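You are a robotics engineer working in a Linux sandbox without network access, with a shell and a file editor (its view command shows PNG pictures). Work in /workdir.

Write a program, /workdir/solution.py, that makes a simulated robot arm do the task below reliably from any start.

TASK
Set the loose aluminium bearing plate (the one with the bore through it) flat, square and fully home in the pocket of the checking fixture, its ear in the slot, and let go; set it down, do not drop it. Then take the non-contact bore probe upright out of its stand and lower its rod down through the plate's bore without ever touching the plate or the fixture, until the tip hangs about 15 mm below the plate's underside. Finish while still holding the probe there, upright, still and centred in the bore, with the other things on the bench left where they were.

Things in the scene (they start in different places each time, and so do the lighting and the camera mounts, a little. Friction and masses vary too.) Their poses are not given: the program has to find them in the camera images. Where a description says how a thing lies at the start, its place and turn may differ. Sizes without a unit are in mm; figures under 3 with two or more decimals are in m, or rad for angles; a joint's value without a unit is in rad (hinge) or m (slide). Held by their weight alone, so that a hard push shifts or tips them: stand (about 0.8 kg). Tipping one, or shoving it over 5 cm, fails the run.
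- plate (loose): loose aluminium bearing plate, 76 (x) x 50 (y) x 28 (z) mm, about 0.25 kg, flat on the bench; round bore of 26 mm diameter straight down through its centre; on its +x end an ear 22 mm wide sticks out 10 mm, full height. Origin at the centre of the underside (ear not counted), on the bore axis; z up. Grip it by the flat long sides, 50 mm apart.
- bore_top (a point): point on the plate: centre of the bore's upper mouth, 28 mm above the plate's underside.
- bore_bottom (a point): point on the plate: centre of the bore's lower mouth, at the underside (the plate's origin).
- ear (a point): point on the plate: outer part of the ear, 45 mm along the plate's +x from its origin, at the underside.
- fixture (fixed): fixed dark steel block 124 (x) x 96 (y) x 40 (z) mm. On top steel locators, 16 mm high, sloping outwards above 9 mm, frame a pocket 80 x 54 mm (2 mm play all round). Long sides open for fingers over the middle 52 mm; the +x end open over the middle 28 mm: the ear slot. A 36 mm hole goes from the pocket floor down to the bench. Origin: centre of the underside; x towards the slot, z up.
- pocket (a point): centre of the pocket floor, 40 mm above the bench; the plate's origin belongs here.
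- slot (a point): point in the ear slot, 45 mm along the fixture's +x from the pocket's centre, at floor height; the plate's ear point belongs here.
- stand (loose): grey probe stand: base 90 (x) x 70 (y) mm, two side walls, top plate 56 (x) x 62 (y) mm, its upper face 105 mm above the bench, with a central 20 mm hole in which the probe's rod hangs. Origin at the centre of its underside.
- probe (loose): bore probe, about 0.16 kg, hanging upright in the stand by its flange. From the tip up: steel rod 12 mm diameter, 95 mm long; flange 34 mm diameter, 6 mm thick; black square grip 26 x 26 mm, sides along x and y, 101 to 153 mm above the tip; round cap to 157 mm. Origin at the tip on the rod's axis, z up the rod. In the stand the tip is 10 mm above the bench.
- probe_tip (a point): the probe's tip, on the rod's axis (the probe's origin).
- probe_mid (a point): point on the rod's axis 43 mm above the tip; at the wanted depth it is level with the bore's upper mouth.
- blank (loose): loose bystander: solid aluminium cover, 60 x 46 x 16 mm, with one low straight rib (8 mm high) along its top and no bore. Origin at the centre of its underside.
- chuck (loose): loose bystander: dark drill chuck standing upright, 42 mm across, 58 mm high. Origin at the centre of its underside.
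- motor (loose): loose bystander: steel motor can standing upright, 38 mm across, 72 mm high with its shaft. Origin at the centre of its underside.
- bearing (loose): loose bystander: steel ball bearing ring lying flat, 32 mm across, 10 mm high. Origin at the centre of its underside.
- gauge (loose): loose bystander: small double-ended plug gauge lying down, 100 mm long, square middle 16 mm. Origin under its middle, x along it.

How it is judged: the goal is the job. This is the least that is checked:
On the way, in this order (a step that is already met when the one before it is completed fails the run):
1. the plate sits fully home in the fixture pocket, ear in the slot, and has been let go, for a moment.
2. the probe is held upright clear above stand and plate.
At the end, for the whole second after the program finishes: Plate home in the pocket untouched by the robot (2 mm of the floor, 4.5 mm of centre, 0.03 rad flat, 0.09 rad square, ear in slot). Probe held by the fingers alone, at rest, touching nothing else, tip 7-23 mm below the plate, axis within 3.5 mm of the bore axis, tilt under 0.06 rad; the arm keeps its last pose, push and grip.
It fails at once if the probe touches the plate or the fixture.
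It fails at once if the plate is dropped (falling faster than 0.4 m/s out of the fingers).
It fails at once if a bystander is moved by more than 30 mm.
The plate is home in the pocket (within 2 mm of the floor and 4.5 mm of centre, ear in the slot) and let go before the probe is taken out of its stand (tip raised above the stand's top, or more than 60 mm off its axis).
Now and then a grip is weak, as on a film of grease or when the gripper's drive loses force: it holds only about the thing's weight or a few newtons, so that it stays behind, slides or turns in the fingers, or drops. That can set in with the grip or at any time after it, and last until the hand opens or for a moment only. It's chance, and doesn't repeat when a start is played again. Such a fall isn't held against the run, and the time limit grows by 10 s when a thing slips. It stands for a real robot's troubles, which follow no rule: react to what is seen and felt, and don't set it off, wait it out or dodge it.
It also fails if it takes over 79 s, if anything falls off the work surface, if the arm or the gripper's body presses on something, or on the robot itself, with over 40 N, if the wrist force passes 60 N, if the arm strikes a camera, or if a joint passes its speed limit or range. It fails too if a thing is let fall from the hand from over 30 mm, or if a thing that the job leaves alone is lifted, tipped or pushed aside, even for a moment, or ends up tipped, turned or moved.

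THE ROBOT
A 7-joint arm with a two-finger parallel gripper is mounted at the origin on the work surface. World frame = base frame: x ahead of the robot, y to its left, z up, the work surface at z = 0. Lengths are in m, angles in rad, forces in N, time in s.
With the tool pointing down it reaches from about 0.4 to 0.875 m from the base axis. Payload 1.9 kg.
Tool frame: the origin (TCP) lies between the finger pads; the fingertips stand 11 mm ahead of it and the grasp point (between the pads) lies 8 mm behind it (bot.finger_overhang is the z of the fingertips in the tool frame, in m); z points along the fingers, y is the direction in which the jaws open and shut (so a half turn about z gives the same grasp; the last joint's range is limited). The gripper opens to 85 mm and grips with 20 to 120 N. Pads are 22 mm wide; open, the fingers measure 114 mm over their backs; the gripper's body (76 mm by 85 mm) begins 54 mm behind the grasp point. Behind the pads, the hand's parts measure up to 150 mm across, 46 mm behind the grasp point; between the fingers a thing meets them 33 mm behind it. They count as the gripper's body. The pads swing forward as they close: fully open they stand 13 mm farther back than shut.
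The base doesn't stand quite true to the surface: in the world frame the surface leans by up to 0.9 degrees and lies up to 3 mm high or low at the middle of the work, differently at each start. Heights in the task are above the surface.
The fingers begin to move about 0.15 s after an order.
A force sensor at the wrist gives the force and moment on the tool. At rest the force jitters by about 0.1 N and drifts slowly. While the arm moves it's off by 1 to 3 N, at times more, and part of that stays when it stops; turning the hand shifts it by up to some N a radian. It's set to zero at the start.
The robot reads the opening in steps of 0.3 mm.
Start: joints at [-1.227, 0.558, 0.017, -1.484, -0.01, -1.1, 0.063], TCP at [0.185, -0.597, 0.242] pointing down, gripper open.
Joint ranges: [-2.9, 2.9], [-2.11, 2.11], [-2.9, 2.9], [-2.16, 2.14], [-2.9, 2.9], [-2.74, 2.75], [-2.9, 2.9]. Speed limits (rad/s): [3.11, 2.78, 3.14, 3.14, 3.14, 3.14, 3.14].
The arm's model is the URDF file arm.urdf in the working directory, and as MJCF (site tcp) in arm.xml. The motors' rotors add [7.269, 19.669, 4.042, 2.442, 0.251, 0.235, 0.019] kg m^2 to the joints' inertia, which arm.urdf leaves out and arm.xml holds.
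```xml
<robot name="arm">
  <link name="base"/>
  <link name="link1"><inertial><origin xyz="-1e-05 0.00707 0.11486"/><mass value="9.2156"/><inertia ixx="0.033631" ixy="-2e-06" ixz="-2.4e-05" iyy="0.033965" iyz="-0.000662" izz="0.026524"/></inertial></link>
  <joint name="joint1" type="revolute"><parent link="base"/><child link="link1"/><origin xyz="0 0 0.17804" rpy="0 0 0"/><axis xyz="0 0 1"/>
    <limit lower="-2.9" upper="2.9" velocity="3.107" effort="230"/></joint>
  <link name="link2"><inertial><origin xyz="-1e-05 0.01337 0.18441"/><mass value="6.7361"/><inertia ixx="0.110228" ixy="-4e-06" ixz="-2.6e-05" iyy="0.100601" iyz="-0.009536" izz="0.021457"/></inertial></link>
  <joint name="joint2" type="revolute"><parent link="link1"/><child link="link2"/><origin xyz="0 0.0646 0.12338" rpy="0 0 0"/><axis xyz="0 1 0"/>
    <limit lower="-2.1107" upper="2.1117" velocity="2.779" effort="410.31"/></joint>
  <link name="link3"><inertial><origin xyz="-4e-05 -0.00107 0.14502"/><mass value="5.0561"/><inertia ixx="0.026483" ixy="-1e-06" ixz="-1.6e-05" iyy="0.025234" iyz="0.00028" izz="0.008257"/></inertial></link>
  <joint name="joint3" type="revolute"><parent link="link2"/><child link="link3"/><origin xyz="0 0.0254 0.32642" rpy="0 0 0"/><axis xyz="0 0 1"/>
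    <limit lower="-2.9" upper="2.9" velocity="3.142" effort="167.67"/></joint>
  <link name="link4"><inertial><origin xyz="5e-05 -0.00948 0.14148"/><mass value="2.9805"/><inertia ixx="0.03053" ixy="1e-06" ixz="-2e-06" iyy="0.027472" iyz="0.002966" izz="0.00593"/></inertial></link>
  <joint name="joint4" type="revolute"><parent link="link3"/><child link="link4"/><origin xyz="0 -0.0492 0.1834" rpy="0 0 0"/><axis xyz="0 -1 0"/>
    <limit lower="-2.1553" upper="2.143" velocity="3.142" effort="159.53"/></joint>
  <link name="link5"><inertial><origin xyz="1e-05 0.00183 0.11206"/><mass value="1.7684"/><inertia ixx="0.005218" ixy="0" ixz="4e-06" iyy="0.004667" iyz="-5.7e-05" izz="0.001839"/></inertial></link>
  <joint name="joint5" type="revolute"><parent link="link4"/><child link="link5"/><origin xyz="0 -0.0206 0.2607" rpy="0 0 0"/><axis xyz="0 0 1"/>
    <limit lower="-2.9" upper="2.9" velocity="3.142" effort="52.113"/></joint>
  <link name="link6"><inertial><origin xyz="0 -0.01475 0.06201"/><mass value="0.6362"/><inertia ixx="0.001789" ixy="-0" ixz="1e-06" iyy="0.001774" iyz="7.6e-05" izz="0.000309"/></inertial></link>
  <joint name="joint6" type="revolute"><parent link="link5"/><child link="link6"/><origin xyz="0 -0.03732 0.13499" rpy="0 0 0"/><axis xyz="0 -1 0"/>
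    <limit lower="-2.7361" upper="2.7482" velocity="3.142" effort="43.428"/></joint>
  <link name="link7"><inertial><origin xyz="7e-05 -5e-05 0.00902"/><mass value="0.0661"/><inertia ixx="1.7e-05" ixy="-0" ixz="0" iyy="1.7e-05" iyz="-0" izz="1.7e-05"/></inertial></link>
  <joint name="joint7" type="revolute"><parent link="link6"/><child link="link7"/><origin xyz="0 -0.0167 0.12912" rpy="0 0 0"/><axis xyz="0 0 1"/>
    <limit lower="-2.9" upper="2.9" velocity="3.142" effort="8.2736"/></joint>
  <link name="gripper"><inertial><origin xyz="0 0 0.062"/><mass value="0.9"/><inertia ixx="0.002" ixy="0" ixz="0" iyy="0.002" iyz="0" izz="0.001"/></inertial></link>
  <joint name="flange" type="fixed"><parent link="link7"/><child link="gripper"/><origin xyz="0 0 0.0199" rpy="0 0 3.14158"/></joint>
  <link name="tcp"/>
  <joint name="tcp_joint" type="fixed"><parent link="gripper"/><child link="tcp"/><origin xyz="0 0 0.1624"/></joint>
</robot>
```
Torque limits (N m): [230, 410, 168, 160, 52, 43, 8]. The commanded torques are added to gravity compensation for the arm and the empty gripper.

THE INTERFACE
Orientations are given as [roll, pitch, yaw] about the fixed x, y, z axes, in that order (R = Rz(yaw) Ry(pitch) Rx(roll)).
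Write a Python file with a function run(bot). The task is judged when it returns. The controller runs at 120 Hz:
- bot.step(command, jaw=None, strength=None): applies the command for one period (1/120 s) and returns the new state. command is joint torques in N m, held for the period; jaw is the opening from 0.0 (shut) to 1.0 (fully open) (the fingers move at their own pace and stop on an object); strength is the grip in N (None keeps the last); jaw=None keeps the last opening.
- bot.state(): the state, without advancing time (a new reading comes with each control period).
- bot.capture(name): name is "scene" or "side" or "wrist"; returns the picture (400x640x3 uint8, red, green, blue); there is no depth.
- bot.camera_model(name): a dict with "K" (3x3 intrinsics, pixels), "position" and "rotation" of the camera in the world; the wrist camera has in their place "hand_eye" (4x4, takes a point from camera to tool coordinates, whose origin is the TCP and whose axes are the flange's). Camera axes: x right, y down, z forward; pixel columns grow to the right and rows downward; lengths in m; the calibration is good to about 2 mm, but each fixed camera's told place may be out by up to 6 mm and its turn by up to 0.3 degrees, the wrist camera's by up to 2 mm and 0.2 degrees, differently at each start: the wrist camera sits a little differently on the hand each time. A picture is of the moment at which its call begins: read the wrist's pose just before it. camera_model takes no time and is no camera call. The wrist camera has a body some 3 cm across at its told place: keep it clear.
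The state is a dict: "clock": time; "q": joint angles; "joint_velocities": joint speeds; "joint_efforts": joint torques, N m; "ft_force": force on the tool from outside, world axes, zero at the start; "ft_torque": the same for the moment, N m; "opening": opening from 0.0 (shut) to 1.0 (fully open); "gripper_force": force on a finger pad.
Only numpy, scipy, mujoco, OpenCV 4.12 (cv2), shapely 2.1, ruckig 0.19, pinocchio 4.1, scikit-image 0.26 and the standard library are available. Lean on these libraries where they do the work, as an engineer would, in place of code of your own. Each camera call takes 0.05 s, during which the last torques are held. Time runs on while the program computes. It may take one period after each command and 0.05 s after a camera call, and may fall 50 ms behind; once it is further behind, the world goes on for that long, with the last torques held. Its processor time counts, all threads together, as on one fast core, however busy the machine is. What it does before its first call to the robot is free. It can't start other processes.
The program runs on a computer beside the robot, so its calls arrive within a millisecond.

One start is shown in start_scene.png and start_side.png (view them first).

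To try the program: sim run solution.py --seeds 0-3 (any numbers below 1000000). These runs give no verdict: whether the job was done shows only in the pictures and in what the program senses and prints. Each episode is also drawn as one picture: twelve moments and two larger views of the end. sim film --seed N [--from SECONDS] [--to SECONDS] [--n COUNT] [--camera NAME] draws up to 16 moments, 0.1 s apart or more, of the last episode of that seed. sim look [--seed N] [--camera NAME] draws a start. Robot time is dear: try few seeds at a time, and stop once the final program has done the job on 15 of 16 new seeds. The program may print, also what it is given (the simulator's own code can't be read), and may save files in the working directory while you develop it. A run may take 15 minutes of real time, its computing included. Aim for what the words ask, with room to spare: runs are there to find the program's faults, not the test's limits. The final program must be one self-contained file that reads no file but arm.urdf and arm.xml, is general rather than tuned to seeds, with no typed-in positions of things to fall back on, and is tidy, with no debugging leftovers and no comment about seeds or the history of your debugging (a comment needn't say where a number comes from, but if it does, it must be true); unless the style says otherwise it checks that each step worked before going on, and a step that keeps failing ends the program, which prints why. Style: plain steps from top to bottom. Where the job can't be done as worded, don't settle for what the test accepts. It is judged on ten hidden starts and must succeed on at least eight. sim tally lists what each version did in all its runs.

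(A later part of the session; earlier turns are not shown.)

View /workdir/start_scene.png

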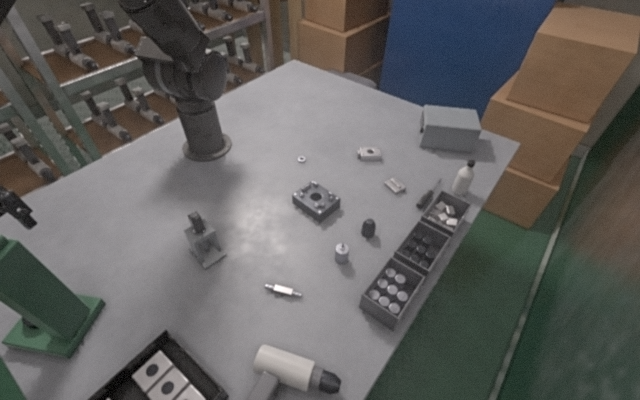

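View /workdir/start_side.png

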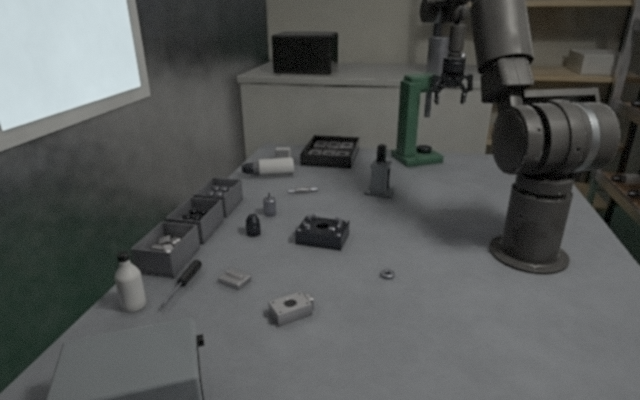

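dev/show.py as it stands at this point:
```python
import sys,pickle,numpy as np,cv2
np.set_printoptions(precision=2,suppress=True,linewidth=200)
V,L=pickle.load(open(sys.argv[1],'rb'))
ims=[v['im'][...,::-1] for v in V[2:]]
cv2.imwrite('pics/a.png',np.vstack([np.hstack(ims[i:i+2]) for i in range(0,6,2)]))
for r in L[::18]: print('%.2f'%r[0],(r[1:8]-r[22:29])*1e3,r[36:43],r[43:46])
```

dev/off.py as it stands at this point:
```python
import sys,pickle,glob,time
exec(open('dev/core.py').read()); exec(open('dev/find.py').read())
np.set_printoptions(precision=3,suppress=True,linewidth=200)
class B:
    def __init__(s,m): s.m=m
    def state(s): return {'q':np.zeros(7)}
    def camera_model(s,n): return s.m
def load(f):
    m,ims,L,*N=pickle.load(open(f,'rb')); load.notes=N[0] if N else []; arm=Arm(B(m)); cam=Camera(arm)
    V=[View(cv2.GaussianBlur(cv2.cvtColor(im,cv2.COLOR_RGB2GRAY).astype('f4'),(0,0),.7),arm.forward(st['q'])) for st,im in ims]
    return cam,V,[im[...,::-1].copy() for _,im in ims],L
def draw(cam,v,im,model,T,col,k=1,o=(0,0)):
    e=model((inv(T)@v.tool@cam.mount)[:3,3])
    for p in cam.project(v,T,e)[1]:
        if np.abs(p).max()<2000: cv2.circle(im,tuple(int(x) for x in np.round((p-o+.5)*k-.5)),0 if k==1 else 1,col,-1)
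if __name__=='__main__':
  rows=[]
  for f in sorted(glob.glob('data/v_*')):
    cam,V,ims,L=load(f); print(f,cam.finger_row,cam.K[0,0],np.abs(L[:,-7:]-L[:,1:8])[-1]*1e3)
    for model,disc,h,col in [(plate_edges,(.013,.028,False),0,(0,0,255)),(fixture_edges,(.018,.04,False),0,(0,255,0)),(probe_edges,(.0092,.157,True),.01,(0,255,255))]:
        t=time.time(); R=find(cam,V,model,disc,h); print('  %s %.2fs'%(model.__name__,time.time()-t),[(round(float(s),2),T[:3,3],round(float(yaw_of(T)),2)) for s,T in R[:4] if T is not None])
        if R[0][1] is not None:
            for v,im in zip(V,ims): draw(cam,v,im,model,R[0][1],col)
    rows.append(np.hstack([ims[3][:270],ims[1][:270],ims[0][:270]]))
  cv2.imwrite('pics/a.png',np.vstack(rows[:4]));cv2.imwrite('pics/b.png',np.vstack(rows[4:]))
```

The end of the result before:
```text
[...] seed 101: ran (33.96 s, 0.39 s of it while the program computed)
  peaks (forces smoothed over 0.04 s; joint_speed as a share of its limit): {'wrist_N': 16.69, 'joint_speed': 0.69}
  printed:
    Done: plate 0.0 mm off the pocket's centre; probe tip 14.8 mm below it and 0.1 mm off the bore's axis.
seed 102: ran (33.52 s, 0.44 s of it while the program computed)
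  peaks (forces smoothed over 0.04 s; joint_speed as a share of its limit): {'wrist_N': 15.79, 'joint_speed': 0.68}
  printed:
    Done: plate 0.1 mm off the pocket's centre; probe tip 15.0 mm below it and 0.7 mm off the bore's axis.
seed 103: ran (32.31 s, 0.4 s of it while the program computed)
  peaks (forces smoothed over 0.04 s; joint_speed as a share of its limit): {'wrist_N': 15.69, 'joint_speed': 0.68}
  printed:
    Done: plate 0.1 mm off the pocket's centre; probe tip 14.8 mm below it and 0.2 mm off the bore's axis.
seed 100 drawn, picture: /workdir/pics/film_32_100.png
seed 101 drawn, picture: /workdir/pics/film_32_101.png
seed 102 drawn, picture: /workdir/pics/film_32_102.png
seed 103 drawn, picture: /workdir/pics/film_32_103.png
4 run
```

```bash
cd /workdir; sim run solution.py --seeds 104-109 | grep -v drawn; sim run solution.py --seeds 110-115 | grep -v drawn; python - <<'E'
import cv2,glob,numpy as np
W=[];S=[]
for s in range(100,116):
    im=cv2.imread(sorted(glob.glob('pics/film_*_%d.png'%s))[-1]); a=im[675+110:675+380,165:435]; b=cv2.resize(im[675+100:675+340,780:1020],(270,270))
    a=cv2.resize(a,(360,360),interpolation=cv2.INTER_CUBIC); cv2.putText(a,str(s),(4,20),0,.7,(0,255,255),2); W.append(a); S.append(cv2.resize(im[675:,600:],(450,338)))
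cv2.imwrite('pics/a.png',np.vstack([np.hstack(W[i:i+4]) for i in range(0,16,4)]))
cv2.imwrite('pics/b.png',np.vstack([np.hstack(S[i:i+4]) for i in range(0,16,4)]))
E
```

View /workdir/pics/a.png

View /workdir/pics/b.png

```text
seed 104: ran (32.35 s, 0.37 s of it while the program computed)
  peaks (forces smoothed over 0.04 s; joint_speed as a share of its limit): {'wrist_N': 14.69, 'joint_speed': 0.68}
  printed:
    Done: plate 0.4 mm off the pocket's centre; probe tip 14.7 mm below it and 0.1 mm off the bore's axis.
seed 105: ran (32.98 s, 0.35 s of it while the program computed)
  peaks (forces smoothed over 0.04 s; joint_speed as a share of its limit): {'wrist_N': 15.13, 'joint_speed': 0.68}
  printed:
    Done: plate 0.8 mm off the pocket's centre; probe tip 14.8 mm below it and 0.4 mm off the bore's axis.
seed 106: ran (33.52 s, 0.36 s of it while the program computed)
  peaks (forces smoothed over 0.04 s; joint_speed as a share of its limit): {'wrist_N': 15.42, 'joint_speed': 0.68}
  printed:
    Done: plate 0.5 mm off the pocket's centre; probe tip 14.7 mm below it and 0.0 mm off the bore's axis.
seed 107: ran (32.68 s, 0.37 s of it while the program computed)
  peaks (forces smoothed over 0.04 s; joint_speed as a share of its limit): {'wrist_N': 13.68, 'joint_speed': 0.68}
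  printed:
    Done: plate 0.4 mm off the pocket's centre; probe tip 15.7 mm below it and 0.6 mm off the bore's axis.
seed 108: ran (34.69 s, 0.38 s of it while the program computed)
  peaks (forces smoothed over 0.04 s; joint_speed as a share of its limit): {'wrist_N': 15.65, 'joint_speed': 0.68}
  printed:
    Done: plate 0.5 mm off the pocket's centre; probe tip 14.9 mm below it and 0.4 mm off the bore's axis.
seed 109: ran (32.93 s, 0.36 s of it while the program computed)
  peaks (forces smoothed over 0.04 s; joint_speed as a share of its limit): {'wrist_N': 14.9, 'joint_speed': 0.69}
  printed:
    Done: plate 0.7 mm off the pocket's centre; probe tip 14.8 mm below it and 0.4 mm off the bore's axis.
6 run
seed 110: ran (33.37 s, 0.38 s of it while the program computed)
  peaks (forces smoothed over 0.04 s; joint_speed as a share of its limit): {'wrist_N': 15.71, 'joint_speed': 0.68}
  printed:
    Done: plate 0.3 mm off the pocket's centre; probe tip 14.9 mm below it and 0.4 mm off the bore's axis.
seed 111: ran (33.64 s, 0.35 s of it while the program computed)
  peaks (forces smoothed over 0.04 s; joint_speed as a share of its limit): {'wrist_N': 15.25, 'joint_speed': 0.69}
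  printed:
    Done: plate 0.4 mm off the pocket's centre; probe tip 15.0 mm below it and 0.5 mm off the bore's axis.
seed 112: ran (32.18 s, 0.34 s of it while the program computed)
  peaks (forces smoothed over 0.04 s; joint_speed as a share of its limit): {'wrist_N': 14.51, 'joint_speed': 0.68}
  printed:
    Done: plate 0.6 mm off the pocket's centre; probe tip 14.8 mm below it and 0.2 mm off the bore's axis.
seed 113: ran (46.53 s, 0.38 s of it while the program computed)
  peaks (forces smoothed over 0.04 s; joint_speed as a share of its limit): {'wrist_N': 15.67, 'joint_speed': 0.68}
  printed:
    Setback: the probe slipped as it was lifted
    Done: plate 0.1 mm off the pocket's centre; probe tip 14.9 mm below it and 0.6 mm off the bore's axis.
seed 114: ran (31.99 s, 0.39 s of it while the program computed)
  peaks (forces smoothed over 0.04 s; joint_speed as a share of its limit): {'wrist_N': 15.22, 'joint_speed': 0.69}
  printed:
    Done: plate 0.7 mm off the pocket's centre; probe tip 14.9 mm below it and 0.6 mm off the bore's axis.
seed 115: ran (32.6 s, 0.35 s of it while the program computed)
  peaks (forces smoothed over 0.04 s; joint_speed as a share of its limit): {'wrist_N': 14.3, 'joint_speed': 0.68}
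  printed:
    Done: plate 0.2 mm off the pocket's centre; probe tip 14.6 mm below it and 0.6 mm off the bore's axis.
6 run
```

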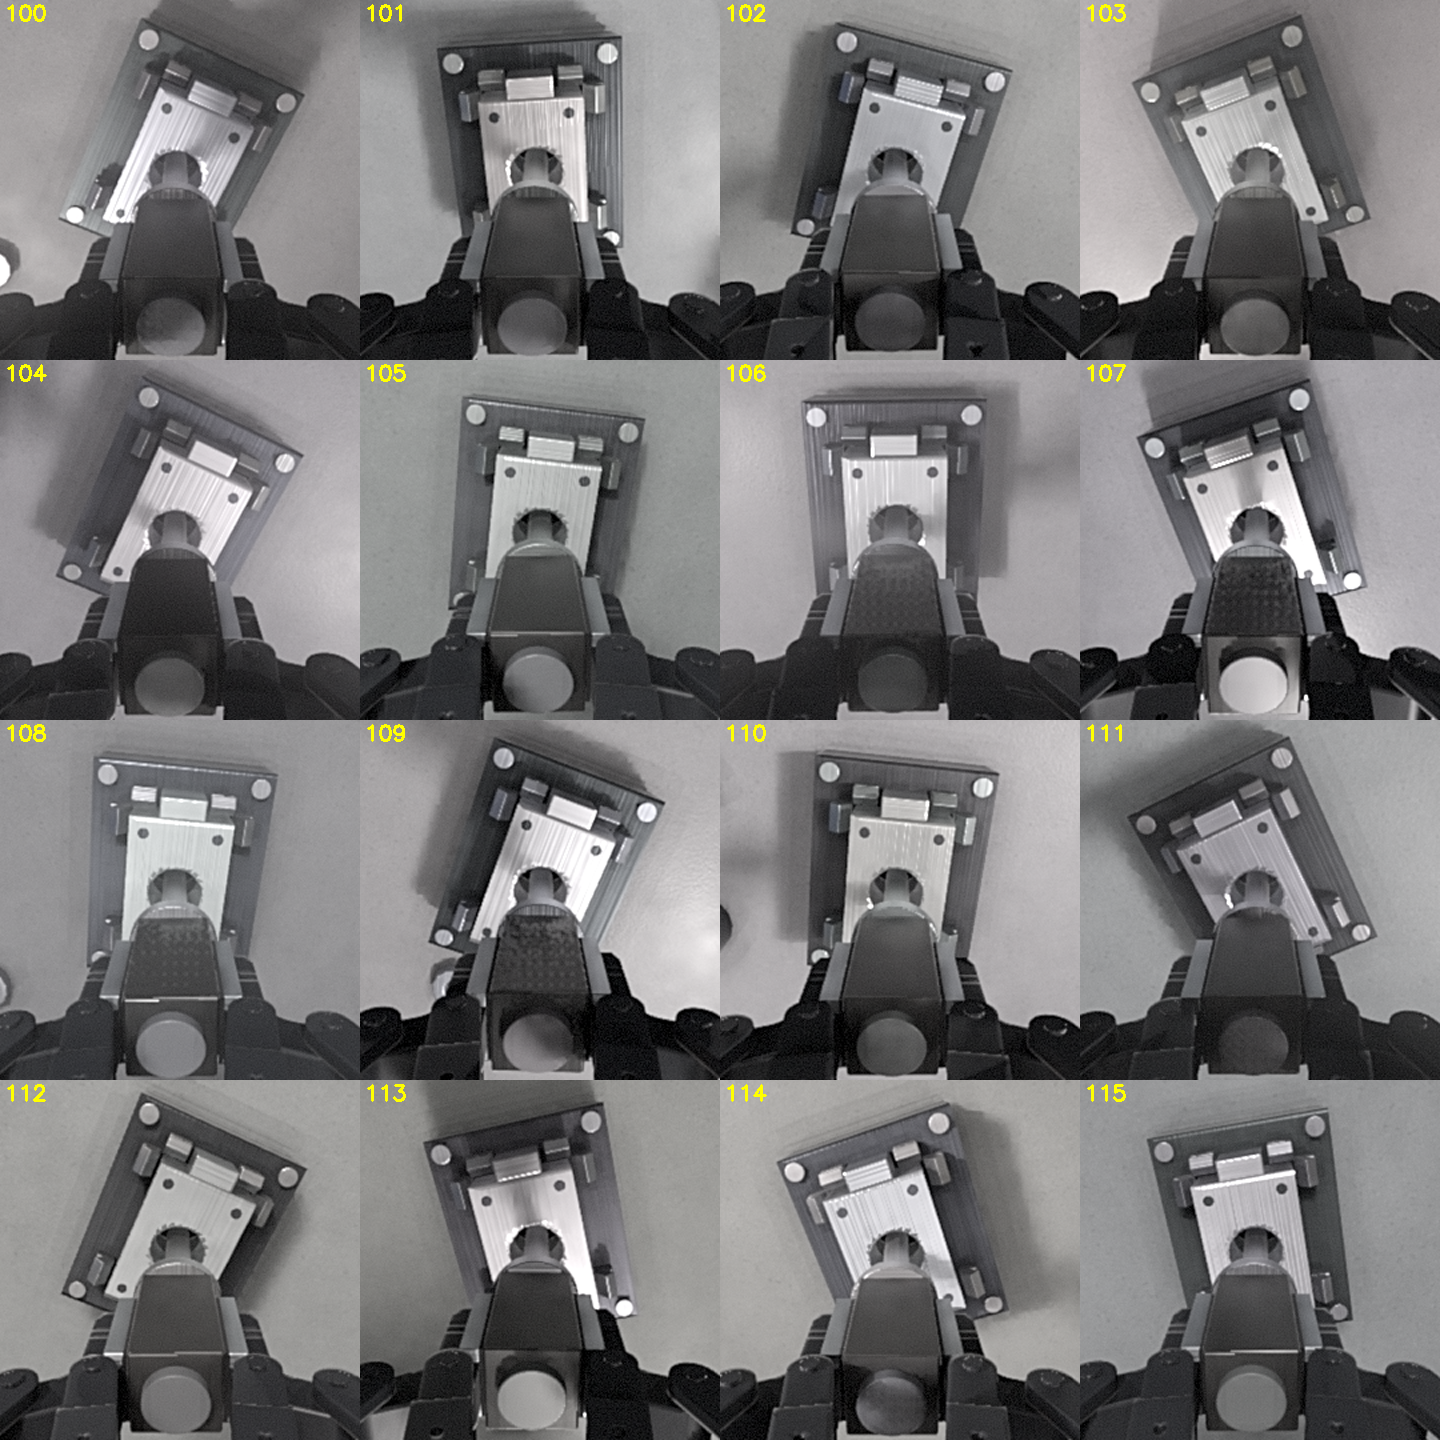

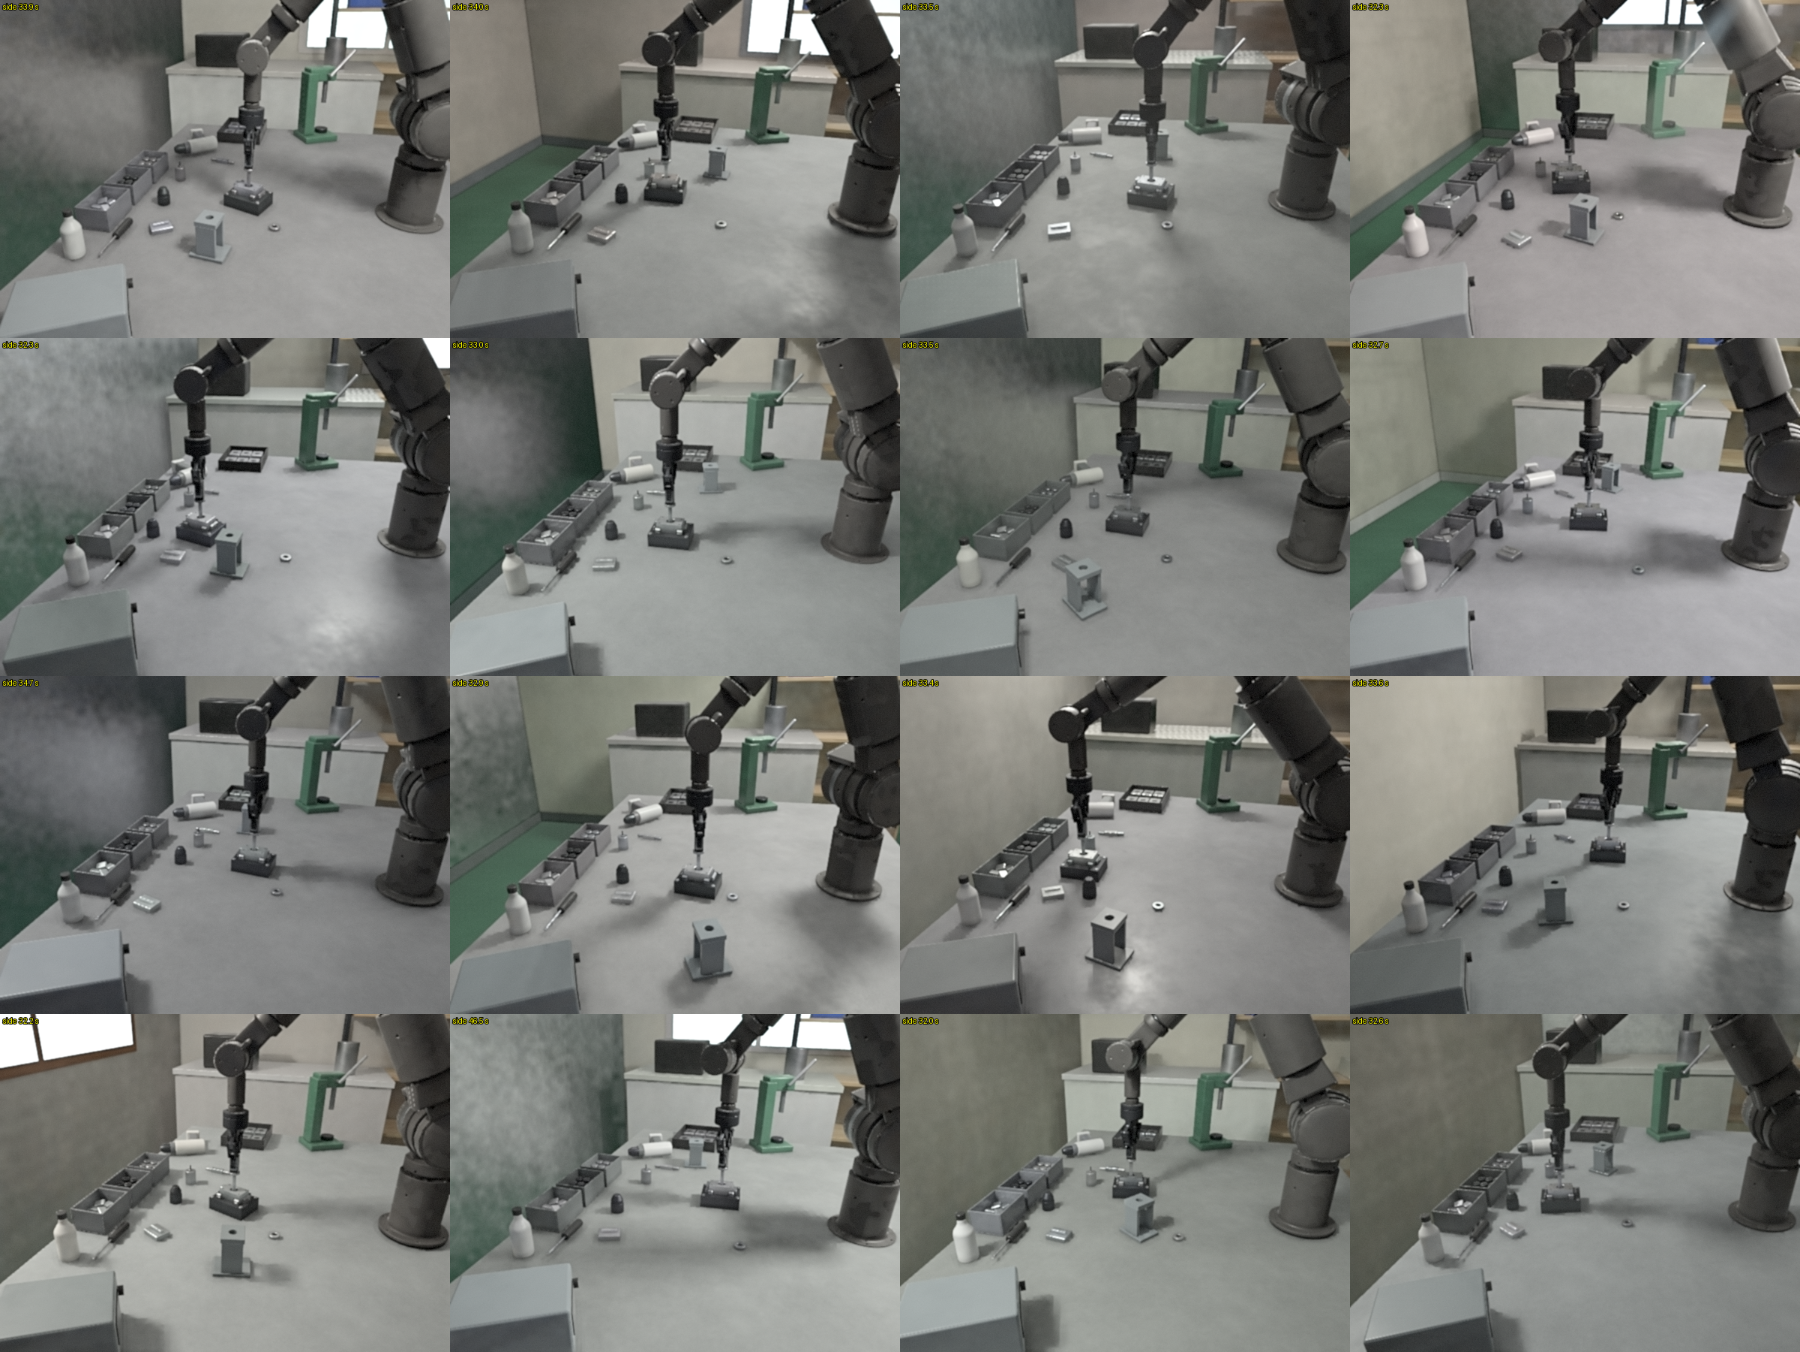

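```bash
cd /workdir; sim film --seed 113 --from 24.5 --to 35 --n 16 --camera wrist | tee /tmp/f; cp $(grep -o '/workdir/pics/[^ ]*png' /tmp/f) pics/a.png; sim tally solution.py; grep -n -i 'DBG\|seed\|pickle\|print' solution.py; wc -l solution.py
```

View /workdir/pics/a.png

```text
picture: /workdir/pics/part_0_113.png
version 1, dev/info.py: 1 runs, on seeds 0; peak wrist force 0 N, highest fall 0 mm, largest shift of a thing to be left alone 0 mm
version 2, dev/t1.py: 1 runs, on seeds 0; peak wrist force 1 N, highest fall 0 mm, largest shift of a thing to be left alone 0 mm
version 3, dev/t2.py: 8 runs, on seeds 1-8; peak wrist force 2 N, highest fall 0 mm, largest shift of a thing to be left alone 0 mm
version 4, dev/t3.py: 2 runs, on seeds 2-3; peak wrist force 55 N, highest fall 0 mm, largest shift of a thing to be left alone 0 mm
version 5, dev/dbg.py: 4 runs, on seeds 4-7; peak wrist force 17 N, highest fall 2 mm, largest shift of a thing to be left alone 0 mm
version 6, dev/dbg.py: 8 runs, on seeds 5-12; peak wrist force 16 N, highest fall 0 mm, largest shift of a thing to be left alone 0 mm
version 7, dev/i1.py: 1 runs, on seeds 7; peak wrist force 35 N, highest fall 61 mm, largest shift of a thing to be left alone 0 mm
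version 8, dev/i2.py: 1 runs, on seeds 4; peak wrist force 15 N, highest fall 25 mm, largest shift of a thing to be left alone 0 mm
version 9, dev/i1.py: 1 runs, on seeds 7; peak wrist force 16 N, highest fall 64 mm, largest shift of a thing to be left alone 0 mm
version 10, dev/i2.py: 1 runs, on seeds 12; peak wrist force 28 N, highest fall 29 mm, largest shift of a thing to be left alone 0 mm
version 11, solution.py as it stands: 16 runs, on seeds 100-115; peak wrist force 17 N, highest fall 0 mm, largest shift of a thing to be left alone 0 mm
659:def footprint(T, corners):
668:        if on_top or footprint(plate @ pose((x, 0, 0)), fingers).disjoint(footprint(pocket, FIXTURE_CORNERS)):
768:            print("Setback:", why)
856:            print("Setback:", why)
869:        print(f"Done: plate {np.hypot(*seat[:2]):.1f} mm off the pocket's centre; "
872:        print("Stopped:", why)
873 solution.py
```

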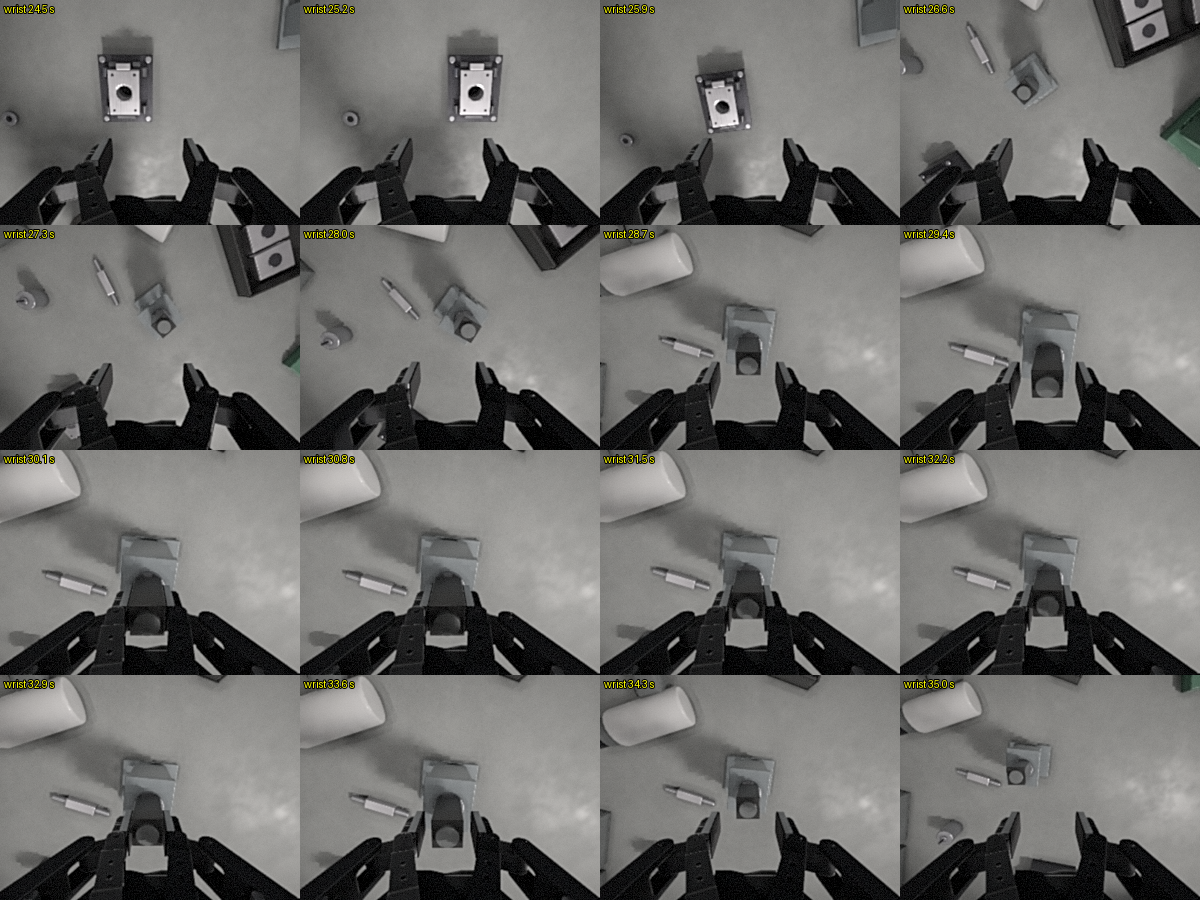

